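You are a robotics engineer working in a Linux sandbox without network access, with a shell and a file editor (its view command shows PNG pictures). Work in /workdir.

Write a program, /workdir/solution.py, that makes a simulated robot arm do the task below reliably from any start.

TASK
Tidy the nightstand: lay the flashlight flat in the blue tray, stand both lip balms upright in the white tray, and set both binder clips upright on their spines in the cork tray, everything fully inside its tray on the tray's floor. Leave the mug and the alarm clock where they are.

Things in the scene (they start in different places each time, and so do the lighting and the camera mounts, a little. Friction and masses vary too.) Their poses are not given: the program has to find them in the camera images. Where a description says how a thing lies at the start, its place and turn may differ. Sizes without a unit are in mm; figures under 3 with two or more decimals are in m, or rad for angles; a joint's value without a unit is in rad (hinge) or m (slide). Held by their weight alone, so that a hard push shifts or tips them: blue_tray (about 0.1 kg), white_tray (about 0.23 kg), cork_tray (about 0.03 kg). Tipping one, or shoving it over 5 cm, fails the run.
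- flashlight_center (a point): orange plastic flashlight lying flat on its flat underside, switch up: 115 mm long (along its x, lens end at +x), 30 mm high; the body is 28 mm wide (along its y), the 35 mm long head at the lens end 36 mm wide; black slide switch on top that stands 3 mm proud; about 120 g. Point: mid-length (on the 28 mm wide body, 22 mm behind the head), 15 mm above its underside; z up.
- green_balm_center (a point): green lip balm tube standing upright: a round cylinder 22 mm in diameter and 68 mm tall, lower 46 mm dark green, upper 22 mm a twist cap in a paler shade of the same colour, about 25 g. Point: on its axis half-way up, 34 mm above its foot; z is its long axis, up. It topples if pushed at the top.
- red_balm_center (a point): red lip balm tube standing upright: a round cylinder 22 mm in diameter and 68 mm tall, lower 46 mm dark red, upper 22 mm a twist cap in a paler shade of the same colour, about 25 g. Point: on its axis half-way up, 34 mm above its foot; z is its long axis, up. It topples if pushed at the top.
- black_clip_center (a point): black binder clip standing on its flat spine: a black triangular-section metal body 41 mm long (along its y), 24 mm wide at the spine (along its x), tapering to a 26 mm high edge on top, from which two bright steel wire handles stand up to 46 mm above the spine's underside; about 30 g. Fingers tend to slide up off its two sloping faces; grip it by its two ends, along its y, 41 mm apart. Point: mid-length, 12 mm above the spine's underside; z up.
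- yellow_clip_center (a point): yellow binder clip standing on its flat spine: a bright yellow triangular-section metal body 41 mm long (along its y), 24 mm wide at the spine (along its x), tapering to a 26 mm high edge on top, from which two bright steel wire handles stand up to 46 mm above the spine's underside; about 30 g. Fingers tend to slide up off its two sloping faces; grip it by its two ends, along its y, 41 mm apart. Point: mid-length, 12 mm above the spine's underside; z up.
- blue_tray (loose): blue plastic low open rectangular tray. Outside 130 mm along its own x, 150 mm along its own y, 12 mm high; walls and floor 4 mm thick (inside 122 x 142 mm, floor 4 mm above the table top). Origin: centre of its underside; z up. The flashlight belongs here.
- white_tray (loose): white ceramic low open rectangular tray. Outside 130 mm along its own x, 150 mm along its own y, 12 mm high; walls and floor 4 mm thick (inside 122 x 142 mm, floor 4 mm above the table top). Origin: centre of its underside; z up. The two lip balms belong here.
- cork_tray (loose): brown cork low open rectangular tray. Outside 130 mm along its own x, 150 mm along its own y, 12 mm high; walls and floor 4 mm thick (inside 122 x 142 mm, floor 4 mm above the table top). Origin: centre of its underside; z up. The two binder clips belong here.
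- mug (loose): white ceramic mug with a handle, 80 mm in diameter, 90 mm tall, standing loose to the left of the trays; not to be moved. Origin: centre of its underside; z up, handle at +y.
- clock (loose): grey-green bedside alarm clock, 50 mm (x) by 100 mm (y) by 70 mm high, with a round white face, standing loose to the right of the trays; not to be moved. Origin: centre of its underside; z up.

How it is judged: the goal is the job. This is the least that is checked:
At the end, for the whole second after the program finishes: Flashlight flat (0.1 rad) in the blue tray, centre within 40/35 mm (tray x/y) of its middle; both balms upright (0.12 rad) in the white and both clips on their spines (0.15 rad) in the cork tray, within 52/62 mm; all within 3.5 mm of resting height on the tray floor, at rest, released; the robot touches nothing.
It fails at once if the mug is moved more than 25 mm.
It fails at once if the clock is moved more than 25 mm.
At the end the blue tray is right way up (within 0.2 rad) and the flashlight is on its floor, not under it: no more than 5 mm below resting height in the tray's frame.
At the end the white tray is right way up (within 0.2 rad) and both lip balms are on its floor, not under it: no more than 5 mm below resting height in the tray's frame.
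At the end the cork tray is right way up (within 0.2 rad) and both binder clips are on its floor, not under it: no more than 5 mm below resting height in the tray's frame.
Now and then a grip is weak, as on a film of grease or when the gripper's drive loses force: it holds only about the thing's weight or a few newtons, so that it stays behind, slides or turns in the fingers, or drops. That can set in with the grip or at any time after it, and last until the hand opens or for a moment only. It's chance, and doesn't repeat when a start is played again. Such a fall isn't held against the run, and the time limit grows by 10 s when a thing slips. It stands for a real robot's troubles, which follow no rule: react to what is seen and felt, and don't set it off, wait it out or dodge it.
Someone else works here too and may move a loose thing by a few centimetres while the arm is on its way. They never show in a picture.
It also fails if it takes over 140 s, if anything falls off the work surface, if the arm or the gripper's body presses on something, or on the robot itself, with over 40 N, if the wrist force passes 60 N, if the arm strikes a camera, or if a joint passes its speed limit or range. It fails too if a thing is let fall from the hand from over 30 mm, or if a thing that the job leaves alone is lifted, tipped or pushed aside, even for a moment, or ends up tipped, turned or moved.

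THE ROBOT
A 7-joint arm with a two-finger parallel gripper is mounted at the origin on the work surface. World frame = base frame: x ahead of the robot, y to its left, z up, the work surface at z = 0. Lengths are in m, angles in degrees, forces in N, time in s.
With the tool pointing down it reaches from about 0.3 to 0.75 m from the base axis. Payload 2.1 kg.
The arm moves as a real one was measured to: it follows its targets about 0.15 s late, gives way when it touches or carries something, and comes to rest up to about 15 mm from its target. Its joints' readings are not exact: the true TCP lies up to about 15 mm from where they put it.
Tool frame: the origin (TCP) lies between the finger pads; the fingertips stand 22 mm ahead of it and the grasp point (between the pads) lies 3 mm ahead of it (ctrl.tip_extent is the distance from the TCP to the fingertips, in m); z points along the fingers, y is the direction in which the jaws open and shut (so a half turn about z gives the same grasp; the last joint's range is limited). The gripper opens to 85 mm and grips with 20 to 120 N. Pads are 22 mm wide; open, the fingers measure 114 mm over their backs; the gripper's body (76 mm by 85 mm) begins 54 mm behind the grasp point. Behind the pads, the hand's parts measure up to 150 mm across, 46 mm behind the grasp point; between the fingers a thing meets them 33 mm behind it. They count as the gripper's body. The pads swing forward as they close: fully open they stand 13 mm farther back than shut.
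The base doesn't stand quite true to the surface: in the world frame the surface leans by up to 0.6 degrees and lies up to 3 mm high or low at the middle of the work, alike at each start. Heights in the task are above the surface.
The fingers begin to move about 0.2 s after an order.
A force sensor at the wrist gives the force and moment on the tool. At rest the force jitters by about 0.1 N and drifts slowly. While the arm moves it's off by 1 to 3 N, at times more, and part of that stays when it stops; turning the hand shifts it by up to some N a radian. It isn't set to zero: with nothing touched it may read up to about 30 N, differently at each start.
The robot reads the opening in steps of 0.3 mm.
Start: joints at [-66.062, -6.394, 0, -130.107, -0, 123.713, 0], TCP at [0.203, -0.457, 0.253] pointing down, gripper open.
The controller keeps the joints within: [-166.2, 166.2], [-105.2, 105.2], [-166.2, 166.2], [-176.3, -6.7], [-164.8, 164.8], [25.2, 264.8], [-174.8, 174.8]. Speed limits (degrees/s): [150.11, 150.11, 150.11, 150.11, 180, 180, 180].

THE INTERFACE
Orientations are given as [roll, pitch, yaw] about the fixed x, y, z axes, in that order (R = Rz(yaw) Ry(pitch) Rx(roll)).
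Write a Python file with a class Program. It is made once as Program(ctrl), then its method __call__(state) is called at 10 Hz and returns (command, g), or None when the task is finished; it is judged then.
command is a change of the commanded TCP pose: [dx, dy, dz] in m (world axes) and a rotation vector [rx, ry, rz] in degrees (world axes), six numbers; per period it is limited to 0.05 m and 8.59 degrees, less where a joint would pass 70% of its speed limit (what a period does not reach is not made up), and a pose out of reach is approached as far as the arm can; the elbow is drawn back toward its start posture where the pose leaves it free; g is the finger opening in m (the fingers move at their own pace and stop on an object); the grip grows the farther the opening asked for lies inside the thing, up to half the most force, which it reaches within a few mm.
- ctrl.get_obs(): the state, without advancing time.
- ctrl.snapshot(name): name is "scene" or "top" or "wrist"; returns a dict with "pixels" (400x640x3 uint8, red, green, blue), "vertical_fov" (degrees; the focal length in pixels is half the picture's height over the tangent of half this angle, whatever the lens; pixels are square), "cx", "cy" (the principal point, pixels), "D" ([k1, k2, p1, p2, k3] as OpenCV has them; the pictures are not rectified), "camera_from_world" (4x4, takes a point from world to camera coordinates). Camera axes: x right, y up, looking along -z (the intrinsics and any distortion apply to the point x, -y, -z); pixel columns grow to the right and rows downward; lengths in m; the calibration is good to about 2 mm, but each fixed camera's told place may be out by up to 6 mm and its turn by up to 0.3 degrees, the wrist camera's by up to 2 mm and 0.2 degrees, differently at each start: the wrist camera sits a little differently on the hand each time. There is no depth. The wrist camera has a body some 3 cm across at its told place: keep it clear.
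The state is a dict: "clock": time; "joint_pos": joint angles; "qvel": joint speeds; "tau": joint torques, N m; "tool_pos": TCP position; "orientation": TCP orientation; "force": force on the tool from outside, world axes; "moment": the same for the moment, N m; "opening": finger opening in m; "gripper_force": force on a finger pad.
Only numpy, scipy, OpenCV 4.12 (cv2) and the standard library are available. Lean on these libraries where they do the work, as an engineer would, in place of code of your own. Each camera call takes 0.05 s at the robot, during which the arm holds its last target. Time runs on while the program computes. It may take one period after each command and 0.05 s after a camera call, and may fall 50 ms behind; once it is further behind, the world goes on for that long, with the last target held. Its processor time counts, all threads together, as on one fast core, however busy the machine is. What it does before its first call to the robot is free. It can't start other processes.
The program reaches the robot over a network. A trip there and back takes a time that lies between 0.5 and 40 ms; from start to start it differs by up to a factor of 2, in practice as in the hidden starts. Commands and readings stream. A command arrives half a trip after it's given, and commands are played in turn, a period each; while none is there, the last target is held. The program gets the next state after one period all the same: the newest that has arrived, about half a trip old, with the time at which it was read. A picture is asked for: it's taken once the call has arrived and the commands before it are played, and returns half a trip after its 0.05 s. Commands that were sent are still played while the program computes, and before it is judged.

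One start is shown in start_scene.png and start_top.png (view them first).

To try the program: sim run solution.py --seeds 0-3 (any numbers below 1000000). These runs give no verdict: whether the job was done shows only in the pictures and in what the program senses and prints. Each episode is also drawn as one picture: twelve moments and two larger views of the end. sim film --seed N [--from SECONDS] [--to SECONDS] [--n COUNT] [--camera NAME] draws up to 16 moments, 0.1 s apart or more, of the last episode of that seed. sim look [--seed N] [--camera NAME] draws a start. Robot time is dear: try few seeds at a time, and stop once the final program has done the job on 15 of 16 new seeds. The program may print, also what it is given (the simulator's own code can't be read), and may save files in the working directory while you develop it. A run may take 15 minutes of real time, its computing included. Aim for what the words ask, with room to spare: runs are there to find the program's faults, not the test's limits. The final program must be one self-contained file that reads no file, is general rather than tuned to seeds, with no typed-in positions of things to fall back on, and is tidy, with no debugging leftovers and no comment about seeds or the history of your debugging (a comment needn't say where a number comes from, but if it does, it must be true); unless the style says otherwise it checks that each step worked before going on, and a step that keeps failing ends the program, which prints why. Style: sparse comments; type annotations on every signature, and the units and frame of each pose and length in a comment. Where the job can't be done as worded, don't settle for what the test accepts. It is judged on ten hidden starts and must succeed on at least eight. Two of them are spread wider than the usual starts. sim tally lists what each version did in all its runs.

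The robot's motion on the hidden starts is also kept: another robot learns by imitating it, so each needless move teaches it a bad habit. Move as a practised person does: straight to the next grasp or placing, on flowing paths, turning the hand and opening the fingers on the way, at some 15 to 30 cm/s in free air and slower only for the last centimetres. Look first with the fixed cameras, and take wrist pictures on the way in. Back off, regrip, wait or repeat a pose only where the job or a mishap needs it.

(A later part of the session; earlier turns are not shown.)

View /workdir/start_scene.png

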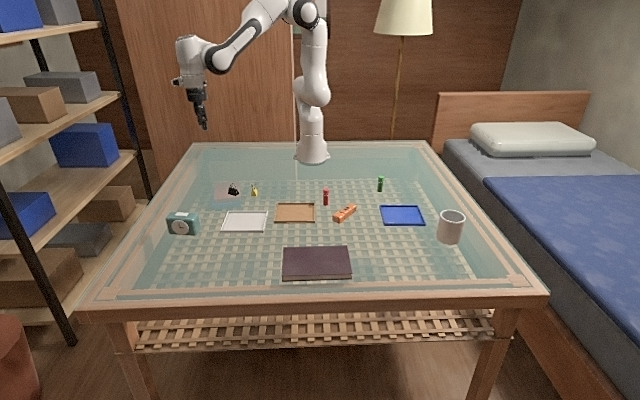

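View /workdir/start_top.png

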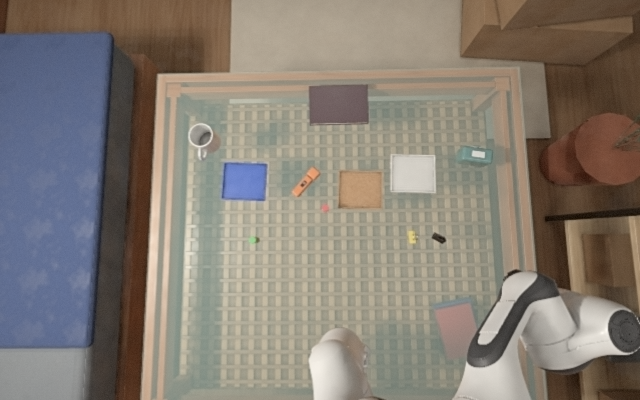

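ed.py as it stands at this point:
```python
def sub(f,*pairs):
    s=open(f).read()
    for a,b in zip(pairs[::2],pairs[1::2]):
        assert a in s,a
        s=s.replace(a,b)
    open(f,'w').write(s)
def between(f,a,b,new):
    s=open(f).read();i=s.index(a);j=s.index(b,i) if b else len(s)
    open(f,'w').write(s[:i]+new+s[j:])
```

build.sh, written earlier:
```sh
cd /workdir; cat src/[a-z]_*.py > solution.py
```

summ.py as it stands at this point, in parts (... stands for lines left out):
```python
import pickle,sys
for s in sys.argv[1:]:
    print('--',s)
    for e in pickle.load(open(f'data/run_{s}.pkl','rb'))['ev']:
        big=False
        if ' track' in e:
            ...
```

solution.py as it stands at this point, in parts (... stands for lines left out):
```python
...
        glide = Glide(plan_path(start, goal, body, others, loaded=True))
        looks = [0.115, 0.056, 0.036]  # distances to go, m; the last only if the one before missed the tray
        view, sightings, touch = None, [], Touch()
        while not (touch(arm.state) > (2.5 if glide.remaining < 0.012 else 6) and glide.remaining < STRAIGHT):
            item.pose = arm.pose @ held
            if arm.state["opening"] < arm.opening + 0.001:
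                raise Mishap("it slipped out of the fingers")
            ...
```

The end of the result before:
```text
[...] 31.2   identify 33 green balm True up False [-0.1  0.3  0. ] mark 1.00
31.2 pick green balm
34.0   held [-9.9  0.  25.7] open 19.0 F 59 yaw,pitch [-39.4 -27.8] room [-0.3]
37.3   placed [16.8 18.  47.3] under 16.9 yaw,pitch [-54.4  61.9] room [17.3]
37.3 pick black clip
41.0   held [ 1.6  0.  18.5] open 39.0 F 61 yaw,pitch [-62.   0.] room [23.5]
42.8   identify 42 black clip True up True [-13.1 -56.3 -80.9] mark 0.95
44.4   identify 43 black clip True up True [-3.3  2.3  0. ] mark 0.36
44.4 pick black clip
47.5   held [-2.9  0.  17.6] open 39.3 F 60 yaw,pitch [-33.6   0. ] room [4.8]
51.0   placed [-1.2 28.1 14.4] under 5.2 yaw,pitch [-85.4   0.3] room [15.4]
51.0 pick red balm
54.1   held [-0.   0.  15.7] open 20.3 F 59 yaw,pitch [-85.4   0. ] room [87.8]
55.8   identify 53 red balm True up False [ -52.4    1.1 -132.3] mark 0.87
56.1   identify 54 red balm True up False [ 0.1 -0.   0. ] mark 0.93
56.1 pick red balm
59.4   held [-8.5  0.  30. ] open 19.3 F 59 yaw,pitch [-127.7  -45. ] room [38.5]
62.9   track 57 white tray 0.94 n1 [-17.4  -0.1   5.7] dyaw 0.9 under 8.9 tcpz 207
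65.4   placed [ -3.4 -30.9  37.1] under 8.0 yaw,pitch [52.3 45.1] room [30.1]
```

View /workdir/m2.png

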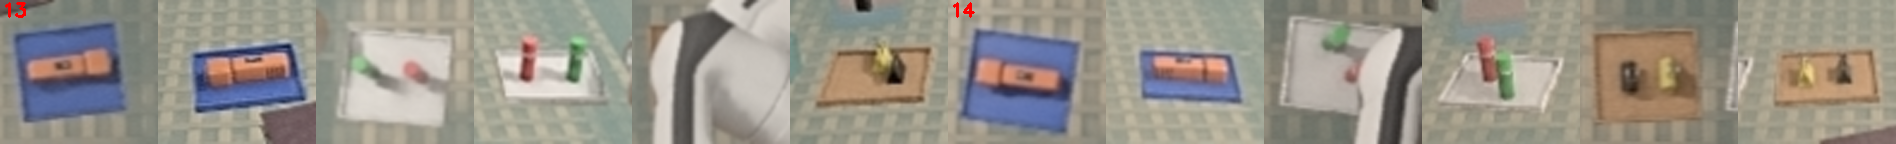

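```bash
cd /workdir; python3 - <<'E'
from ed import *
sub('src/d_task.py','''        while not (touch(arm.state) > (2.5 if glide.remaining < 0.012 else 6) and glide.remaining < STRAIGHT):
''','''        while True:
            convincing = np.interp(arm.pose[2, 3] - glide.goal[2], (0.008, 0.03), (2.5, 10))  # N, by height in m
            if touch(arm.state) > convincing and glide.remaining < STRAIGHT:
                break
''')
import pickle,numpy as np
for s in [6,7,8,9,10,27,28,44,45]:
    L=pickle.load(open(f'data/run_{s}.pkl','rb'))['log']
    t=np.array([l[0]['clock'] for l in L]);P=np.array([l[0]['tool_pos'] for l in L]);F=np.array([l[0]['force'][2] for l in L])
    v=np.linalg.norm(np.diff(P,axis=0),axis=1)/np.diff(t);dz=np.diff(P[:,2])
    n=[F[i]-np.median(F[i-8:i+1]) for i in range(9,len(L)-4) if dz[i]<-.002 and dz[i+1]<-.002 and P[i,2]<.085]
    print(s,'speed pct',np.percentile(v,[25,50,75,95,100]).round(2),'still %.2f'%(v<.01).mean(),'noise %.1f'%max(n))
E
sh build.sh; awk 'length>120{print FILENAME": "FNR}' solution.py; cat src/d_task.py
```

```bash
cd /workdir; cat src/a_vision.py
```

```text
6 speed pct [0.02 0.07 0.2  0.28 0.35] still 0.18 noise 0.7
7 speed pct [0.02 0.07 0.17 0.27 0.34] still 0.15 noise 0.5
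8 speed pct [0.02 0.08 0.24 0.28 0.33] still 0.17 noise 0.6
9 speed pct [0.02 0.09 0.26 0.3  0.33] still 0.14 noise 2.1
10 speed pct [0.02 0.07 0.18 0.29 0.35] still 0.17 noise 1.3
27 speed pct [0.02 0.08 0.2  0.28 0.35] still 0.16 noise 1.2
28 speed pct [0.02 0.07 0.18 0.27 0.35] still 0.17 noise 1.5
44 speed pct [0.02 0.08 0.19 0.28 0.33] still 0.16 noise 0.7
45 speed pct [0.01 0.07 0.16 0.28 0.35] still 0.22 noise 1.5
solution.py: 1180


# ---------------------------------------------------------------- motion

class Glide:
    """Runs along a path of places with a smooth speed, while its end may still be corrected."""

    CRUISE, ACCELERATION = 0.27, 0.6  # m/s, m/s^2
    TURN_RADIUS = 0.22  # m of travel that take as long as a turn of 1 rad

    def __init__(self, path: Array, speed: float = 0.0) -> None:
        self.path, self.goal, self.speed = path, path[-1], speed
        steps = np.diff(path, axis=0)
        travel = np.linalg.norm(steps[:, :3], axis=1)
        effort = np.maximum(travel, self.TURN_RADIUS * np.linalg.norm(steps[:, 3:], axis=1))
        self.marks = np.r_[0, np.cumsum(effort + 1e-9)]
        self.ahead = travel.sum() - np.r_[0, np.cumsum(travel)]
        self.progress, self.shift = 0.0, np.zeros(5)

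    @property
    def remaining(self) -> float:
        return float(np.interp(self.progress, self.marks, self.ahead))

    @property
    def off_course(self) -> float:
        """How much of the goal's correction is still to be made, m."""
        return float(np.linalg.norm((self.goal - self.path[-1] - self.shift) * (1, 1, 1, 0.1, 0.1)))

    @property
    def done(self) -> bool:
        return self.progress >= self.marks[-1] and self.off_course < 0.0005

    def advance(self, limit: float = CRUISE) -> Array:
        if self.off_course > 0.006:
            limit = min(limit, 2.5 * max(0.0, self.remaining - STRAIGHT) + 0.01)
        braking = 0.02 + 2.0 * (self.marks[-1] - self.progress)
        self.speed = min(limit, braking, self.speed + self.ACCELERATION * PERIOD)
        self.progress = min(self.marks[-1], self.progress + self.speed * PERIOD)
        self.shift += (self.goal - self.path[-1] - self.shift) * min(0.6, 0.011 / (self.off_course + 1e-9))
        return self.shift + [np.interp(self.progress, self.marks, column) for column in self.path.T]


class Touch:
    """The upward force on the tool (N) beyond what it read a moment ago."""

    def __init__(self) -> None:
        self.readings: list[float] = []

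    def __call__(self, state: State) -> float:
        self.readings.append(state["force"][2])
        return self.readings[-1] - float(np.median(self.readings[-9:]))


# ---------------------------------------------------------------- the job

FIRM_GRIP = 10.0  # least pad force, N
LOOKOUT = 0.14  # TCP height from which the wrist camera looks around, clear of everything, m


class Program:
    ATTEMPTS = 5

    def __init__(self, ctrl: Any) -> None:
        self.ctrl = ctrl
        self.things = make_things()
        self.items = [thing for thing in self.things if thing.tray]
        self.todo = list(self.items)
        self.failures = dict.fromkeys(self.items, 0)
        self.astray: set[Thing] = set()  # items whose pose is no longer known
        self.released: Thing | None = None  # set down, but not checked yet
        self.disagreement: dict[Thing, Array] = {}  # wrist camera's position minus top camera's, world, m
        self.bias = np.zeros(3)  # its median
        self.surface: list[float] = []  # measured heights of the work surface, world z, m
        self.chores: list[Callable[[], object]] = []  # picture work left for periods with time to spare
        self.arm = Arm(ctrl.get_obs())
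        self.spread = self.arm.opening  # finger opening for letting go, m
        self.steps = self.run()

    def __call__(self, state: State) -> Command | None:
        self.arm.sense(state)
        return next(self.steps, None)

    def run(self) -> Steps:
        try:
            self.survey()
        except Mishap as mishap:
            print(f"Stopping: {mishap}.")
            return
        regrip = None
        while self.todo:
            item = regrip or self.todo[0]
            try:
                if item in self.astray:
                    yield from self.search(item)
                elif not regrip:
                    item = self.next_item()
                if regrip or not item.tidy():
                    if not regrip:
                        yield from self.approach(item)
                    held = yield from self.grip(item)
                    yield from self.put(item, held)
                self.todo.remove(item)
                regrip = None
            except Mishap as mishap:
                regrip = item if isinstance(mishap, WeakGrip) else None
                self.doubt(item, str(mishap), pose_known=item is regrip)
                self.todo.sort(key=lambda other: other is not item)
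            if not self.todo:
                yield from self.rise()
            for item, count in self.failures.items():
                if count >= self.ATTEMPTS:
                    print(f"Stopping: the {item.name} could not be put away.")
                    yield from self.rise()
                    return
        print("Everything is in its tray.")

    def doubt(self, item: Thing, reason: str, pose_known: bool = False) -> None:
        self.failures[item] += 1
        print(f"{item.name}: {reason} (try {self.failures[item]} of {self.ATTEMPTS}).")
        if not pose_known:
            self.astray.add(item)
        if item not in self.todo:
            self.todo.append(item)

    # -- seeing

    def others(self, item: Thing | None) -> list[Thing]:
        return [thing for thing in self.things if thing is not item]

    def snapshot(self, name: str) -> dict[str, Any]:
        shot = self.ctrl.snapshot(name)
        self.arm.sense(self.ctrl.get_obs())
        return shot

    def fixed_view(self, name: str) -> View:
        shot = self.snapshot(name)
        hand = transform(self.arm.pose, box((-0.06, 0.06), (-0.09, 0.09), (-0.15, 0.04), 0.04))
        return View(shot, [*arm_parts(self.arm.joints), hand], self.arm.pose)

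    def wrist_view(self) -> View:
        shot = self.snapshot("wrist")
        tool = np.linalg.inv(shot["camera_from_world"]) @ self.camera_from_tool
        return View(shot, [transform(tool, part) for part in hand_parts(self.arm.state["opening"])], tool)

    def survey(self) -> None:
        """Find everything with the fixed cameras and put the items in the order of least travel."""
        self.camera_from_tool = self.snapshot("wrist")["camera_from_world"] @ self.arm.pose
        missing = list(self.things)
        for name in ("top", "top", "scene"):
            view = self.fixed_view(name)
            for thing in list(missing):
                if thing.shape is MUG:
                    thing.pose = find_mug(view)
                elif found := locate(view, thing, thing.shape.rests[0], np.inf):
                    thing.pose = found.pose
                else:
                    continue
                missing.remove(thing)
                if thing.shape in (MUG, CLOCK, FLASHLIGHT):  # their dark patches are not a clip
                    view.hidden |= view.paint([thing.outline()])
            if not missing:
                break
        for thing in missing:
            if thing.shape is not CLOCK:
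                raise Mishap(f"the cameras do not show the {thing.name}")
            print("The clock does not show among the things; going on without steering around it.")
            self.things.remove(thing)

        def travel(order: Sequence[Thing]) -> float:
            stops = [self.arm.pose[:2, 3], *(thing.pose[:2, 3] for item in order for thing in (item, item.tray))]
            return float(np.linalg.norm(np.diff(stops, axis=0), axis=1).sum())

        self.todo = list(min(itertools.permutations(self.items), key=travel))

    def floor_under(self, thing: Thing) -> float:
        """Height above the work surface (m) of what the thing stands on."""
        spots = [np.linalg.solve(tray.pose, thing.pose)[:2, 3] for tray in self.others(thing) if tray.shape is TRAY]
        return TRAY_FLOOR if (np.abs(spots) < TRAY_INSIDE).all(1).any() else 0.0

    def track(self, view: View, thing: Thing, earlier: list[Sighting]) -> bool:
        """Update the thing's pose from a wrist picture and the earlier sightings on this approach."""
        found = locate(view, thing, thing.pose, 0.1)
        if not found:
            return False
        if earlier and np.linalg.norm((found.pose - earlier[-1].pose)[:2, 3]) > 0.009:
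            earlier.clear()  # it has been moved
        earlier.append(found)
        before, floor = thing.pose, self.floor_under(thing)
        contents = [item for item in self.items if thing.shape is TRAY and item not in self.todo and item.inside(thing)]
        thing.pose = found.pose
        if len(earlier) > 1:
            expected = moved(found.pose, (self.bias[2] + floor - thing.underside()) * UP)
            thing.pose = triangulate(expected, [sighting.edges for sighting in earlier],
                                     0.0011 if self.surface else 0.003)
        for item in contents:
            item.pose = thing.pose @ np.linalg.solve(before, item.pose)
        if thing not in self.disagreement:
            self.disagreement[thing] = (thing.pose - before)[:2, 3] + self.bias[:2]
            self.rebias()
        return True

    def rebias(self) -> None:
        """Shift what only the fixed cameras have seen by the usual disagreement with the wrist camera."""
        bias = np.r_[np.median(list(self.disagreement.values()), axis=0), np.median(self.surface[-4:] or 0)]
        for thing in self.things:
            change = bias - self.bias
            change[2] = bias[2] + self.floor_under(thing) - thing.underside()
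            thing.pose = moved(thing.pose, change * UP if thing in self.disagreement else change)
        self.bias = bias

    def glance_around(self, view: View, target: Thing, held: Thing | None = None) -> None:
        """Queue a look for each neighbour of the target that is in full view."""
        for thing in self.others(target):
            if (thing is not held and thing.shape not in (MUG, CLOCK)
                    and np.linalg.norm((thing.pose - target.pose)[:2, 3]) < 0.18 and view.shows(thing.outline())):
                self.chores.append(partial(self.track, view, thing, []))

    def identify(self, view: View, item: Thing, radius: float) -> bool:
        """Update the item's pose, whichever way it now lies, if it shows within `radius` (m)."""
        spot = np.r_[item.pose[:2, 3], self.bias[2] + self.floor_under(item)]
        guesses = [moved(rest, spot, yaw_between(rest, item.pose)) for rest in item.shape.rests]
        sightings = []
        for guess in guesses:
            if found := locate(view, item, guess, radius, wary=view.close):
                sightings.append(found)
        if sightings:
            item.pose = max(sightings, key=lambda sighting: sighting.score + 0.04 * sighting.pose[2, 2]).pose
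            item.pose = moved(item.pose, np.r_[(0, 0) if view.close else self.bias[:2],
                                               self.bias[2] + self.floor_under(item) - item.underside()])
            item.rolled = view.close and item.shape is FLASHLIGHT and markings(view, item.shape, item.pose) < 0.3
        return bool(sightings)

    def look_back(self) -> None:
        """Take a picture of the item just set down, and queue checks of it and its neighbour in the tray."""
        item, self.released = self.released, None
        if item:
            view = self.wrist_view()
            self.chores += [partial(self.check_tidy, view, other, other is item) for other in self.items
                            if other is item or (other.tray is item.tray and other not in self.todo
                                                 and view.shows(other.outline()))]

    def check_tidy(self, view: View, item: Thing, must_show: bool) -> None:
        expected = item.pose
        seen = (self.track(view, item, []) and np.linalg.norm((item.pose - expected)[:2, 3]) < 0.012
                and (item.shape is CLIP or markings(view, item.shape, item.pose) > 0.3)  # motion blurs a clip's wires
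                ) or self.identify(view, item, 0.1)
        if not item.tidy() or (must_show and not seen):
            self.doubt(item, "it does not look right in its tray")

    def search(self, item: Thing) -> Steps:
        """Find an item that is not where it should be, and see from above how it has come to rest."""
        arm = self.arm
        arm.opening = self.spread
        yield from self.rise()
        arm.opening = open_width(item)
        for _ in range(8):
            if arm.state["opening"] < arm.opening - 0.005:
                yield arm.command()
        for _ in range(8):
            view, before = self.wrist_view(), item.pose
            if self.identify(view, item, 0.25):
                distance = np.linalg.norm(item.pose[:2, 3] - arm.place[:2])
                if distance < (0.1 if view.shows(item.outline()) else 0.025) and abs(arm.place[4]) < 0.1:
                    if np.linalg.norm((item.pose - before)[:3, 3]) < 0.004:
                        self.astray.discard(item)
                        return
                    yield arm.command()
                    continue
            elif not any(self.identify(self.fixed_view(name), item, 0.5) for name in ("top", "scene")):
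                bearing = np.arctan2(arm.place[1], arm.place[0])
                bearing -= np.copysign(0.7, bearing)
                yield from self.travel(np.array([0.35 * np.cos(bearing), 0.35 * np.sin(bearing), 0.25, bearing, 0]))
                continue  # the arm is now out of the cameras' way
            yield from self.travel(tool_place(tool_pose(np.r_[item.pose[:2, 3], LOOKOUT, arm.place[3], 0])))
        raise Mishap("it cannot be found")

    # -- acting

    def next_item(self) -> Thing:
        """The first item on the list that the hand has room to take, or else the least crowded."""
        rooms = {}
        for item in self.todo:
            if item not in self.astray:
                rooms[item] = plan_grasp(self.arm, item, self.others(item), self.arm.place)[1]
                if rooms[item] > 0.75 * ROOM:
                    break
        return max(rooms, key=rooms.get)

    def follow(self, path: Array) -> Steps:
        glide = Glide(path)
        while not glide.done:
            yield self.arm.command(glide.advance())

    def travel(self, goal: Array) -> Steps:
        bearing = np.arctan2(goal[1], goal[0])
        goal[3] = np.clip(goal[3], bearing - 2, bearing + 2)
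        goal[:2] *= min(1, 0.75 / np.linalg.norm(goal[:2]))
        yield from self.follow(off_base(np.linspace(self.arm.place, goal, 12)))

    def rise(self) -> Steps:
        start = self.arm.place
        if start[2] < LOOKOUT - 0.005:
            back = -tool_pose(start)[:2, 2] * 1.5 * STRAIGHT
            knee = np.r_[start[:2] + back, min(LOOKOUT, start[2] + 1.5 * STRAIGHT * np.cos(start[4])), start[3:]]
            yield from self.follow(np.array([start, knee, np.r_[knee[:2], LOOKOUT, start[3], 0]]))
        self.look_back()
        while self.chores:
            self.chores.pop(0)()

    def approach(self, item: Thing) -> Steps:
        """Bring the open fingers around the item, steering by wrist pictures on the way in."""
        arm, others = self.arm, self.others(item)
        goal, room = plan_grasp(arm, item, others, arm.place)
        glide = Glide(plan_path(arm.place, goal, hand_points(open_width(item)), others, loaded=False))
        looks = [0.125, 0.065, 0.024 if item.upright() else 0.0]  # distances to go, m
        view, sightings, touch = None, [], Touch()
        while not glide.done:
            if not self.released:
                arm.opening = self.spread = open_width(item) - 2 * np.clip(ROOM + 0.003 - room, 0, 0.005)
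            if view:
                before = item.pose
                if not self.track(view, item, sightings):
                    if len(looks) == 1:
                        raise Mishap("it is not where it was seen")
                elif looks:
                    glide.goal, room = plan_grasp(arm, item, others, glide.goal)
                elif np.linalg.norm((item.pose - before)[:2, 3]) > 0.012:
                    raise Mishap("it moved away from between the fingers")
                else:
                    turn = wrap(yaw_between(before, item.pose), np.pi) if item.shape.symmetry else 0.0
                    glide.goal = grasp_place(item, glide.goal[3] + turn, glide.goal[4])
                if len(looks) == 2:
                    self.glance_around(view, item)
                view = None
            elif self.released and glide.progress > STRAIGHT + 0.03:
                self.look_back()
            elif looks and glide.remaining < looks[0]:
                looks.pop(0)
                view = self.wrist_view()
            elif self.chores:
                self.chores.pop(0)()
            if touch(arm.state) > 6 and glide.remaining < STRAIGHT:
                if arm.pose[2, 3] > glide.goal[2] + 0.01:
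                    raise Mishap("the fingers met something on the way in")
                yield arm.command(np.r_[arm.place[:2], arm.pose[2, 3] + 0.003, arm.place[3:]], touching=True)
                break
            yield arm.command(glide.advance())

    def grip(self, item: Thing) -> Generator[Command, None, Array]:
        """Close on the item and return its pose in the tool frame."""
        arm, width = self.arm, item.shape.width
        for _ in range(8):
            if np.linalg.norm(arm.pose[:2, 3] - arm.place[:2]) < 0.002:
                break
            yield arm.command()
        arm.opening = width - 0.008
        previous = np.inf
        for _ in range(10):
            yield arm.command(touching=arm.state["opening"] < width + 0.01)
            if previous - arm.state["opening"] < 0.001 and arm.state["opening"] < width + 0.015:
                break
            previous = arm.state["opening"]
        slack = 0.014 if item.shape is FLASHLIGHT else 0.004  # leaning, it is wider, and drops flat when let go
        if not width - 0.0045 < arm.state["opening"] < width + slack:
            yield from self.release()
            raise Mishap("the fingers did not close on it squarely")
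        if arm.state["gripper_force"] < FIRM_GRIP:
            yield from self.release()
            raise WeakGrip("the grip was weak")
        held = np.linalg.solve(arm.pose, item.pose)
        held[1, 3] = 0  # the pads centre it
        return held

    def put(self, item: Thing, held: Array) -> Steps:
        """Carry the item, held at pose `held` in the tool frame, to its tray and set it down by touch."""
        arm, others, tray, start = self.arm, self.others(item), item.tray, self.arm.place
        self.surface.append(item.underside() - self.floor_under(item))
        hover = np.array([0, 0, 0.004, 0, 0])  # the last bit is felt for
        body = np.vstack([hand_points(item.shape.width), transform(held, item.shape.points)])
        origin = item.pose
        self.rebias()
        goal = plan_placing(arm, item, held, others, start) + hover
        glide = Glide(plan_path(start, goal, body, others, loaded=True))
        looks = [0.115, 0.056, 0.036]  # distances to go, m; the last only if the one before missed the tray
        view, sightings, touch = None, [], Touch()
        while True:
            convincing = np.interp(arm.pose[2, 3] - glide.goal[2], (0.008, 0.03), (2.5, 10))  # N, by height in m
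            if touch(arm.state) > convincing and glide.remaining < STRAIGHT:
                break
            item.pose = arm.pose @ held
            if arm.state["opening"] < arm.opening + 0.001:
                raise Mishap("it slipped out of the fingers")
            if arm.state["gripper_force"] < FIRM_GRIP and glide.progress < STRAIGHT:
                item.pose = origin
                yield from self.put_back(start)
                raise WeakGrip("the grip went weak")
            if view:
                held = pose_in_hand(view, item, held)
                view.hidden |= view.paint([transform(view.tool @ held, 1.2 * part) for part in item.shape.parts])
                if self.track(view, tray, sightings) and len(looks) == 1:
                    looks.clear()
                with suppress(OutOfReach):
                    glide.goal = plan_placing(arm, item, held, others, glide.goal) + hover
                if len(looks) == 2:
                    self.glance_around(view, tray, item)
                view = None
            elif looks and glide.remaining < looks[0]:
                looks.pop(0)
                view = self.wrist_view()
            elif self.chores:
                self.chores.pop(0)()
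            if not glide.done:
                yield arm.command(glide.advance(), touching=glide.progress < 0.01 or glide.remaining < 0.004)
            elif arm.place[2] > glide.goal[2] - 0.035:
                yield arm.command(arm.place - (0, 0, 0.002, 0, 0), touching=True)
            else:
                yield from self.release()
                raise Mishap("the tray's floor was not felt")
        landed, rest = arm.pose @ held, item.shape.rests[0]
        item.pose = moved(rest, (landed - rest)[:3, 3], yaw_between(rest, landed))
        self.spread, item.rolled = open_width(item), False
        yield from self.release()
        self.released = item

    def put_back(self, place: Array) -> Steps:
        arm, touch = self.arm, Touch()
        for step in np.linspace(arm.place, place, 3)[[1, 2, 2, 2, 2]]:
            if touch(arm.state) > 8:
                break
            yield arm.command(step, touching=True)
        yield from self.release()

    def release(self) -> Steps:
        arm, shut = self.arm, self.arm.state["opening"]
        arm.opening = self.spread
        yield arm.command(np.r_[arm.place[:2], max(arm.place[2], arm.pose[2, 3] - 0.0005), arm.place[3:]], touching=True)
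        for _ in range(10):
            if arm.state["opening"] > min(shut + 0.005, self.spread - 0.002):
                break
            yield arm.command(touching=True)
```

```text
"""Tidy the nightstand: flashlight, lip balms and binder clips, each into its tray.

Lengths are in m, angles in rad, forces in N and times in s unless a comment says otherwise.
A pose is a 4x4 matrix that takes a body's own frame to the world (base) frame.
"""
from __future__ import annotations

import itertools
from collections.abc import Callable, Generator, Iterator, Sequence
from contextlib import suppress
from functools import cached_property, partial
from typing import Any, NamedTuple

import cv2
import numpy as np
from numpy.typing import ArrayLike
from scipy.interpolate import BPoly
from scipy.optimize import least_squares
from scipy.spatial.transform import Rotation

cv2.setNumThreads(1)

Array = np.ndarray
State = dict[str, Any]
Command = tuple[Array, float]
Steps = Generator[Command, None, None]
GAMMA = 2.2  # takes pixel values to amounts of light
UP = np.array([0.0, 0.0, 1.0])
TABLE_AREA = ((0.25, 0.90), (-0.68, 0.68))  # where things are looked for: world x and y ranges, m
ITEM_AREA = ((0.22, 0.82), (-0.54, 0.56))


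# ---------------------------------------------------------------- geometry

def make_pose(position: ArrayLike = (0, 0, 0), rotvec: ArrayLike = (0, 0, 0)) -> Array:
    pose = np.eye(4)
    pose[:3, :3] = cv2.Rodrigues(np.asarray(rotvec, float))[0]
    pose[:3, 3] = position
    return pose


def moved(pose: Array, shift: ArrayLike = (0, 0, 0), yaw: float = 0.0) -> Array:
    """The pose shifted along the world axes (m) and turned about its own vertical (rad)."""
    out = make_pose(rotvec=yaw * UP) @ pose
    out[:3, 3] = pose[:3, 3] + shift
    return out


def transform(pose: Array, points: Array) -> Array:
    return points @ pose[:3, :3].T + pose[:3, 3]


def wrap(angle: float, period: float = 2 * np.pi) -> float:
    return (angle + period / 2) % period - period / 2


def yaw_between(start: Array, end: Array) -> float:
    """The turn about the world's vertical (rad) that takes one pose nearest to the other."""
    turn = end[:3, :3] @ start[:3, :3].T
    return float(np.arctan2(turn[1, 0] - turn[0, 1], turn[0, 0] + turn[1, 1]))


def box(xs: Sequence[float], ys: Sequence[float], zs: Sequence[float], fillet: float = 0.0) -> Array:
    """Corner points of a box given by its ranges (m), with its edges rounded by `fillet` (m)."""
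    corners = np.array(list(itertools.product(xs, ys, zs)), float)
    if not fillet:
        return corners
    outward = np.sign(corners - corners.mean(0))
    fan = np.array(list(itertools.product((0.0, 1.0), repeat=3))[1:])
    fan /= np.linalg.norm(fan, axis=1, keepdims=True)
    return (corners[:, None] + fillet * outward[:, None] * (fan - 1)).reshape(-1, 3)


def cylinder(radius: float, zs: Sequence[float]) -> Array:
    angles = np.linspace(0, 2 * np.pi, 20, endpoint=False)
    return np.array([(radius * np.cos(a), radius * np.sin(a), z) for a in angles for z in zs])


# ---------------------------------------------------------------- the things

class Shape:
    """A kind of thing. Points are in its own frame, in m.

    parts: its coloured convex parts; symmetry: the turn about z that maps it onto itself (0 if round);
    fall: its turn about y once it has toppled; wires: thin bits that stick out of the parts;
    grip, width: where it is held and how wide it is there, along its y;
    slots: where it may go in a tray, as x, y and yaw in the tray's frame.
    """

    def __init__(self, parts: list[Array], symmetry: float, fall: float = 0.0, wires: ArrayLike = (),
                 grip: ArrayLike = (0, 0, 0), width: float = 0.0, slots: Sequence[Sequence[float]] = ()) -> None:
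        self.parts, self.symmetry, self.width, self.slots = parts, symmetry, width, slots
        self.points, self.wires, self.grip = np.vstack(parts), np.reshape(wires, (-1, 3)), np.array(grip, float)
        self.rests = [make_pose(rotvec=(0, angle, 0)) for angle in sorted({0.0, fall})]  # on the plane z = 0
        for rest in self.rests:
            rest[2, 3] = -transform(rest, self.points)[:, 2].min()


QUARTER = np.pi / 2
FLASHLIGHT = Shape([box((-0.0575, 0.026), (-0.014, 0.014), (-0.015, 0.015), 0.005),
                    box((0.0225, 0.0575), (-0.018, 0.018), (-0.015, 0.015), 0.005)], 2 * np.pi,
                   grip=(0.003, 0, 0), width=0.028, slots=[(0, 0, QUARTER)])
BALM = Shape([cylinder(0.011, (-0.034, 0.034))], 0.0, fall=QUARTER,
             grip=(0, 0, 0.012), width=0.022, slots=[(0, 0.033, 0), (0, -0.033, 0)])
CLIP = Shape([np.vstack([box((-0.012, 0.012), (-0.0205, 0.0205), (-0.012, -0.011)),
                         box((-0.003, 0.003), (-0.0205, 0.0205), (0.014,))])], np.pi, fall=1.66,
             wires=np.vstack([box((-x, x), (-y, y), (z,)) for x, y, z in
                              ((0.002, 0.009, 0.014), (0.005, 0.009, 0.027), (0.0065, 0.004, 0.034))]),
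             width=0.041, slots=[(0, 0.03, QUARTER), (0, -0.03, QUARTER), (0.026, 0, 0), (-0.026, 0, 0)])
TRAY = Shape([box((-0.065, 0.065), (-0.075, 0.075), (0, 0.012))], np.pi)
CLOCK = Shape([box((-0.025, 0.025), (-0.05, 0.05), (0, 0.07), 0.01)], np.pi)
MUG = Shape([cylinder(0.068, (0, 0.09))], 0.0)  # wide enough to cover the handle on any side
TRAY_INSIDE = np.array([0.061, 0.071])  # half sizes along the tray's x and y, m
TRAY_FLOOR = 0.004  # above the tray's underside, m


class Thing:
    def __init__(self, name: str, colour: str, shape: Shape, tray: Thing | None = None) -> None:
        self.name, self.colour, self.shape, self.tray = name, colour, shape, tray
        self.pose = np.eye(4)  # world frame; set from the pictures
        self.rolled = False  # a flashlight whose switch is not on top

    def outline(self) -> Array:
        return transform(self.pose, np.vstack([self.shape.points, self.shape.wires]))

    def underside(self) -> float:
        return float(transform(self.pose, self.shape.points)[:, 2].min())

    def upright(self) -> bool:
        return bool(self.pose[2, 2] > 0.95)

    def inside(self, tray: Thing) -> bool:
        return bool((np.abs(transform(np.linalg.inv(tray.pose), self.outline())[:, :2]) < TRAY_INSIDE).all())

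    def tidy(self) -> bool:
        return self.upright() and not self.rolled and self.inside(self.tray)


# ---------------------------------------------------------------- vision

class View:
    """One calibrated picture. `hand` lists convex parts (world points, m) that block the view;
    `tool` is the tool's pose (world) when it was taken."""

    GROUND = np.s_[90:230:4, 140:500:4]  # a part of the picture that mostly shows the table

    def __init__(self, shot: dict[str, Any], hand: Sequence[Array], tool: Array) -> None:
        self.tool = tool
        self.rgb = shot["pixels"].astype(np.float32)
        self.size = self.rgb.shape[:2]
        self.focal = self.size[0] / 2 / np.tan(np.radians(shot["vertical_fov"]) / 2)
        self.matrix = np.array([[self.focal, 0, shot["cx"]], [0, self.focal, shot["cy"]], [0, 0, 1]])
        self.distortion = np.asarray(shot["D"], float)
        self.from_world = np.diag([1.0, -1, -1, 1]) @ shot["camera_from_world"]  # OpenCV's axes
        self.pose = np.linalg.inv(self.from_world)
        self.close = self.pose[2, 3] < 0.6  # from afar, small things' colours blend with the ground's
        grey = cv2.cvtColor(self.rgb, cv2.COLOR_RGB2GRAY)
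        self.light = grey / np.median(grey[self.GROUND])
        red, green, blue = cv2.split(cv2.log(cv2.GaussianBlur(self.rgb, (3, 3), 0.8) + 4))
        self.redness, self.yellowness = red - green, green - blue
        self.chroma, self.hue = cv2.cartToPolar(self.redness, self.yellowness, angleInDegrees=True)
        self.hidden = self.paint(hand)

    @cached_property
    def thin_lines(self) -> Array:
        """1 at and near lines as thin as a clip's wire, 0 away from them."""
        light = np.log(cv2.GaussianBlur(self.light, (3, 3), 0.7) + 0.2)
        disc = cv2.getStructuringElement(cv2.MORPH_ELLIPSE, (7, 7))
        depth = cv2.morphologyEx(light, cv2.MORPH_CLOSE, disc) - cv2.morphologyEx(light, cv2.MORPH_OPEN, disc)
        return np.clip((cv2.dilate(depth, np.ones((5, 5), np.uint8)) - 0.12) / 0.15, 0, 1)

    def project(self, points: Array) -> Array:
        local = transform(self.from_world, points)
        local[:, 2] = np.maximum(local[:, 2], 0.01)
        return cv2.projectPoints(local, np.zeros(3), np.zeros(3), self.matrix, self.distortion)[0][:, 0]

    def on_plane(self, pixels: ArrayLike, height: float) -> Array:
        """World points (m) where the pixels' rays meet the level plane z = height."""
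        flat = cv2.undistortPoints(np.asarray(pixels, float).reshape(-1, 1, 2), self.matrix, self.distortion)
        rays = np.c_[flat[:, 0], np.ones(len(flat))] @ self.pose[:3, :3].T
        return self.pose[:3, 3] + rays * (height - self.pose[2, 3]) / np.minimum(rays[:, 2:], -1e-3)

    def scale(self, pose: Array) -> float:
        """Pixels per m at the pose."""
        return self.focal / max((self.from_world @ pose)[2, 3], 0.05)

    def paint(self, parts: Sequence[Array]) -> Array:
        canvas = np.zeros(self.size, np.uint8)
        for part in parts:
            hull = cv2.convexHull(np.round(16 * self.project(part).clip(-4000, 4000)).astype(np.int32))
            cv2.fillConvexPoly(canvas, hull, 1, shift=4)
        return canvas

    def shows(self, points: Array) -> bool:
        return not sample(self.hidden, self.project(points)[None], 1).any()

    def coloured(self, colour: str) -> Iterator[Array]:
        """The pixels of a colour: as it usually looks, then as it may in other light or mirroring a tray."""
        a, b, chroma, hue = self.redness, self.yellowness, self.chroma, self.hue  # hue in degrees
        dark = self.light < 0.66
        if colour == "red":
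            yield (a > 0.2) & (a - 2 * b > (0.08 if self.close else -0.02))
            if self.close:
                yield (a > 0.1) & (a - 2 * b > -0.03)
        elif colour == "green":
            yield (b > 0.19) & ((hue > 98) | (hue > 78) & dark) & (hue < 155)
            if self.close:
                yield (b - a > 0.07) & (a < 0.005) & (b > 0.06)
                yield (a < -0.02) & (b > 0.085)
        elif colour == "yellow":
            yield (chroma > 0.26) & (hue > 62) & (hue < 92)
            yield (chroma > 0.22) & (hue > 55) & (hue < 95)
        elif colour == "black":
            yield (chroma < 0.27) & (a > 0) & (b > -0.03) & dark
            for limit in (0.46, 0.37, 0.56):
                yield (chroma < 0.38) & (self.light < limit)
        elif colour == "orange":
            if self.close:
                yield (a > 0.21) & ((hue < 48) | (hue > 340))
            yield (a > (0.31 if self.close else 0.27)) & (hue > 20) & (hue < 48)
        elif colour == "white":
            whiteness = cv2.GaussianBlur(0.5 * a - b, (0, 0), 1.3 if self.close else 0.5)
            whiteness -= np.percentile(whiteness[self.GROUND], 40)
            for limit in (0.022, 0.012, 0.035, 0.008):
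                yield (chroma < 0.14) & (self.light > 0.4) & (whiteness > limit)
        elif colour == "cork":
            yield (a > 0.145) & (a < 0.34) & (b > 0.14) & (hue < 60)
        elif colour == "teal":
            for limit in (-0.1, -0.07):
                yield ((a < limit) & (b < 0.15) | (a < 0.03) & dark) & (b > -0.05)
        else:
            yield b < -0.18

    def solid(self, pixels: Array) -> Array:
        """The pixels as a mask without specks, thin lines or small holes."""
        mask = cv2.medianBlur(cv2.morphologyEx(pixels.astype(np.uint8), cv2.MORPH_CLOSE, np.ones((3, 3), np.uint8)), 3)
        if self.close:
            mask = cv2.morphologyEx(mask, cv2.MORPH_OPEN, cv2.getStructuringElement(cv2.MORPH_ELLIPSE, (7, 7)))
        for outline in cv2.findContours(mask, cv2.RETR_LIST, cv2.CHAIN_APPROX_SIMPLE)[0]:
            if cv2.contourArea(outline) < (3000 if self.close else 150):  # square pixels
                cv2.fillPoly(mask, [outline], 1)
        return mask


class Edges(NamedTuple):
    """Outline points (thing's frame, m) matched to pixels, with the outline's normals there."""
    view: View
    points: Array
    normals: Array
    pixels: Array


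class Sighting(NamedTuple):
    pose: Array  # world frame
    score: float
    edges: Edges


def sample(image: Array, pixels: Array, outside: float = 0.0) -> Array:
    return cv2.remap(image, pixels.astype(np.float32), None, cv2.INTER_LINEAR, borderValue=outside)


def silhouette(view: View, shape: Shape, pose: Array) -> tuple[Array, Array]:
    """Points along the outline (thing's frame, m) and their outward normals in the picture."""
    rims = []
    for part in shape.parts:
        pixels = view.project(transform(pose, part)).astype(np.float32)
        order = cv2.convexHull(pixels, returnPoints=False)[:, 0]
        order = np.r_[order, order[0]]
        rims.append((part[order], pixels[order]))
    points, normals = [], []
    for corners, pixels in rims:
        sides = np.diff(pixels, axis=0)
        lengths = np.linalg.norm(sides, axis=1) + 1e-6
        marks = (np.arange(64) + 0.5) / 64 * lengths.sum()
        along, side = np.modf(np.interp(marks, np.r_[0, np.cumsum(lengths)], np.arange(len(pixels))))
        along, side = along[:, None], side.astype(int)
        free = [all(cv2.pointPolygonTest(other, tuple(spot), True) < -1 for _, other in rims if other is not pixels)
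                for spot in pixels[side] + along * sides[side]]
        points.append((corners[side] * (1 - along) + corners[side + 1] * along)[free])
        normals.append((sides[:, ::-1] * (1, -1) / lengths[:, None])[side][free])
    return np.vstack(points), np.vstack(normals)


def match_edges(view: View, mask: Array, shape: Shape, pose: Array, reach: int, sharp: bool) -> Edges:
    """Look up to `reach` pixels across the outline for the colour's border, or the crisp edge at it."""
    points, normals = silhouette(view, shape, pose)
    centres = view.project(transform(pose, points))
    width = max(2, reach // 3)
    steps = np.arange(-reach - width, reach + width + 1.0)
    lines = centres[:, None] + steps[:, None] * normals[:, None]
    kernel = np.r_[np.ones(width), 0, -np.ones(width)][None] / width
    border = cv2.filter2D(sample(mask * 255, lines) / 255, -1, kernel, borderType=cv2.BORDER_REPLICATE)
    border *= 1 - cv2.dilate(sample(view.hidden, lines, 1), np.ones((1, 2 * width + 3), np.uint8))
    strength = border.clip(0) * np.exp(-0.5 * (steps / reach) ** 2)
    if sharp:
        slope = np.linalg.norm(np.gradient(sample(view.rgb, lines) ** GAMMA, axis=1), axis=2)
        strength = slope * np.minimum(1, 3 * strength)
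    rows, peak = np.arange(len(lines)), strength[:, 1:-1].argmax(1) + 1
    before, at, after = (strength[rows, peak + k] for k in (-1, 0, 1))
    offsets = steps[peak] + np.clip((after - before) / (4 * at - 2 * before - 2 * after + 1e-6), -0.5, 0.5)
    good = border.max(1) > 0.55
    return Edges(view, points[good], normals[good], (centres + offsets[:, None] * normals)[good])


def edge_gaps(edges: Edges, pose: Array) -> Array:
    """How far the outline at this pose lies outside the matched edges, in pixels."""
    return ((edges.view.project(transform(pose, edges.points)) - edges.pixels) * edges.normals).sum(1)


def solve(gaps: Callable[[Array], Array], spreads: ArrayLike) -> Array:
    """The parameters that close the gaps, each of them expected to be 0 give or take its spread."""
    def residuals(x: Array) -> Array:
        return np.r_[gaps(x * spreads), np.repeat(0.3 * x, 16)]  # many small terms escape the robust loss

    start = np.zeros(len(spreads))
    start = least_squares(residuals, start, max_nfev=2).x
    return spreads * least_squares(residuals, start, loss="soft_l1", f_scale=0.7, ftol=3e-3, max_nfev=8).x


def slide(pose: Array, x: Array) -> Array:
    return moved(pose, x[:3], x[3])


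def triangulate(pose: Array, matches: Sequence[Edges], height_spread: float) -> Array:
    """The pose (world) that fits several wrist pictures, the last one best.

    The hand may lean and drift more than its joints tell, and edges may be found a little off the outline.
    """
    def gaps(x: Array) -> Array:
        lean = make_pose(rotvec=(x[4], x[5], 0))
        parts = []
        for edges, drift in zip(matches, np.r_[x[7:], 0, 0].reshape(-1, 2)):
            tcp = edges.view.tool[:3, 3]
            lean[:3, 3] = tcp - lean[:3, :3] @ tcp + (*drift, 0)
            parts.append(edge_gaps(edges, lean @ slide(pose, x)) + x[6])
        return np.concatenate(parts)

    spreads = np.r_[0.008, 0.008, height_spread, 0.5, 0.008, 0.008, 0.2, np.full(2 * len(matches) - 2, 0.0006)]
    return slide(pose, solve(gaps, spreads))


def overlap(view: View, mask: Array, shape: Shape, pose: Array) -> float:
    """How well the colour fills the visible silhouette and stops at its border, 0 to 1."""
    body = view.paint([transform(pose, part) for part in shape.parts])
    rim = int(np.clip(0.008 * view.scale(pose), 3, 12))
    x, y, w, h = cv2.boundingRect(body)
    crop = np.s_[max(y - rim, 0):y + h + rim, max(x - rim, 0):x + w + rim]
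    near = cv2.dilate(body[crop], np.ones((2 * rim + 1,) * 2, np.uint8)) & mask[crop]
    visible = body[crop] & (1 - view.hidden[crop])
    return float((visible & near).sum() / max((visible | near).sum(), (0.15 if shape is TRAY else 0.4) * body.sum(), 1))


def fit(view: View, mask: Array, shape: Shape, pose: Array) -> Sighting | None:
    """Slide the pose over the surface onto the picture's edges, coarse to fine."""
    spreads = np.array([0.008, 0.008, 0.0012 if shape is TRAY else 0.0003, 0.5] if view.close else
                       [0.05, 0.05, 0.0003, 0.5])
    for reach, sharp in ((0.3 * np.ptp(shape.points), False), (0.008, False), (0.002, True)):  # m
        edges = match_edges(view, mask, shape, pose, max(3, int(reach * view.scale(pose))), sharp)
        if len(edges.points) >= 10:
            pose = slide(pose, solve(lambda x: edge_gaps(edges, slide(pose, x)), spreads))
    return Sighting(pose, overlap(view, mask, shape, pose), edges) if len(edges.points) >= 14 else None


def blob_poses(view: View, mask: Array, shape: Shape, rest: Array, radius: float) -> Iterator[Array]:
    """Rough poses, lying like `rest` and within `radius` (m) of it, that could explain the mask's blobs."""
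    middle = transform(rest, shape.points)[:, 2].mean()
    blobs = cv2.findContours(mask, cv2.RETR_EXTERNAL, cv2.CHAIN_APPROX_SIMPLE)[0]
    sizes = np.sort(np.ptp(shape.points, axis=0))
    period = shape.symmetry if rest[2, 2] > 0.95 else 2 * np.pi
    ranges = ITEM_AREA if shape.slots else TABLE_AREA
    for blob in blobs:
        centre, (w, h), _ = cv2.minAreaRect(blob)
        if w * h < 8:
            continue
        spot = view.on_plane(centre, middle)[0]
        shift = np.r_[spot[:2] - rest[:2, 3], 0]
        area = (w + 1) * (h + 1) / view.scale(moved(rest, shift)) ** 2
        if (np.linalg.norm(shift) < radius and 0.25 * sizes[1] ** 2 < area < 3 * sizes[1] * sizes[2]
                and all(low < value < high for value, (low, high) in zip(spot, ranges))):
            angle = np.radians(cv2.minAreaRect(view.on_plane(blob, middle)[:, :2].astype(np.float32))[2])
            level_axis = rest[:2, np.abs(rest[2, :3]).argmin()]
            angle -= np.arctan2(level_axis[1], level_axis[0])
            for turn in np.arange(0, max(period, 0.1), QUARTER):
                yield moved(rest, shift, wrap(angle + turn, period) if period else 0.0)


def markings(view: View, shape: Shape, pose: Array) -> float:
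    """How clearly the details that tell which way up an item lies show where the pose puts them, up to 1."""
    def read(image: Array, points: ArrayLike) -> Array:
        return sample(image, view.project(transform(pose, np.reshape(points, (-1, 3))))[None])[0]

    if shape is CLIP:
        loops = shape.wires[[[0, 4, 8, 9, 5, 1], [2, 6, 10, 11, 7, 3]]]
        return float(np.mean(read(view.thin_lines, np.linspace(loops[:, :-1], loops[:, 1:], 5))))
    if shape is FLASHLIGHT:
        return float(np.mean(read(view.redness, box((-0.004, 0, 0.004), (0,), (0.017,))) < 0.2))  # the switch
    if pose[2, 2] > 0.95:
        return 0.8
    cap, body = (np.median(read(view.light, box((-0.011,), (-0.005, 0, 0.005), (0.016 * end, 0.027 * end))))
                 for end in (1, -1))
    return float(np.clip(5 * np.log((cap + 0.01) / (body + 0.01)), -1, 1))


def locate(view: View, thing: Thing, guess: Array, radius: float, wary: bool = False) -> Sighting | None:
    """Find the thing lying as in the guessed pose (world), within `radius` (m) of it.

    When wary, more starts are tried and the item's markings count toward the score.
    """
    shape, best, best_merit = thing.shape, None, 0.0
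    any_turn = wary or not view.close or (guess[2, 2] > 0.95 and shape is not TRAY)
    if shape is TRAY:
        least, enough = (0.73, 0.99) if view.close else (0.45, 0.85)
    else:
        least, enough = (0.62, 0.87) if view.close else (0.33, 0.55)
    for pixels in view.coloured(thing.colour):
        mask = view.solid(pixels & (view.hidden == 0))
        starts = [(overlap(view, mask, shape, pose) + 0.1 * (pose is guess), pose)
                  for pose in (guess, *blob_poses(view, mask, shape, guess, radius))
                  if any_turn or abs(yaw_between(guess, pose)) < 0.8]
        for score, start in sorted(starts, key=lambda pair: -pair[0])[:4 if wary else 2]:
            found = fit(view, mask, shape, start) if score > 0.2 else None
            if not found or found.score < least:
                continue
            if wary:
                found = found._replace(score=found.score + 0.3 * (markings(view, shape, found.pose) - 0.8))
            merit = found.score + 0.08 * (np.linalg.norm((found.pose - guess)[:2, 3]) < 0.008)
            if merit > best_merit:
                best, best_merit = found, merit
            if best_merit > max(enough, 0.8) and not wary:
                break
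        if best_merit > enough:
            break
    return best


def pose_in_hand(view: View, item: Thing, held: Array) -> Array:
    """The held item's pose (tool frame), corrected if it has clearly slid or turned between the pads."""
    if item.shape is CLIP:  # mostly hidden by the pads; it rights itself when let go
        return held
    mask = view.solid(next(view.coloured(item.colour)) & (view.light > 0.2))
    view.hidden &= 1 - mask
    unmoved = overlap(view, mask, item.shape, view.tool @ held)
    if unmoved > 0.8:
        return held
    pivot = transform(held, item.shape.grip)
    slips = [make_pose(pivot - drop * view.tool[2, :3], (0, turn, 0)) @ make_pose(-pivot) @ held
             for drop in np.linspace(0, 0.35 * np.ptp(item.shape.points[:, 2]), 3) for turn in np.linspace(-1, 1, 17)]
    scores = [overlap(view, mask, item.shape, view.tool @ slip) for slip in slips]
    return slips[np.argmax(scores)] if max(scores) > max(unmoved + 0.12, 0.75) else held


def find_mug(view: View) -> Array:
    """The mug's pose (world), from its bright rim in a picture taken from above."""
    height, radius, cell = 0.09, 0.038, 0.003  # m
    xs, ys = (np.arange(low, high, cell) for low, high in TABLE_AREA)
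    corners = np.float32([(0, 0), (len(ys), 0), (0, len(xs)), (len(ys), len(xs))])
    pixels = view.project(np.c_[corners[:, ::-1] * cell + (xs[0], ys[0]), np.full(4, height)])
    warp = cv2.getPerspectiveTransform(pixels.astype(np.float32), corners)
    plan = cv2.warpPerspective(view.light, warp, (len(ys), len(xs)))
    gap = np.hypot(*np.mgrid[-17:18, -17:18]) - radius / cell
    ring = np.exp(-0.5 * gap ** 2) - 0.5 * np.exp(-0.125 * gap ** 2)
    column, row = cv2.minMaxLoc(cv2.filter2D(plan, -1, ring))[3]
    return make_pose((xs[row], ys[column], 0))


def make_things() -> list[Thing]:
    blue, white, cork = (Thing(f"{colour} tray", colour, TRAY) for colour in ("blue", "white", "cork"))
    return [blue, white, cork, Thing("clock", "teal", CLOCK), Thing("mug", "white", MUG),
            Thing("flashlight", "orange", FLASHLIGHT, blue),
            Thing("green balm", "green", BALM, white), Thing("red balm", "red", BALM, white),
            Thing("black clip", "black", CLIP, cork), Thing("yellow clip", "yellow", CLIP, cork)]
```

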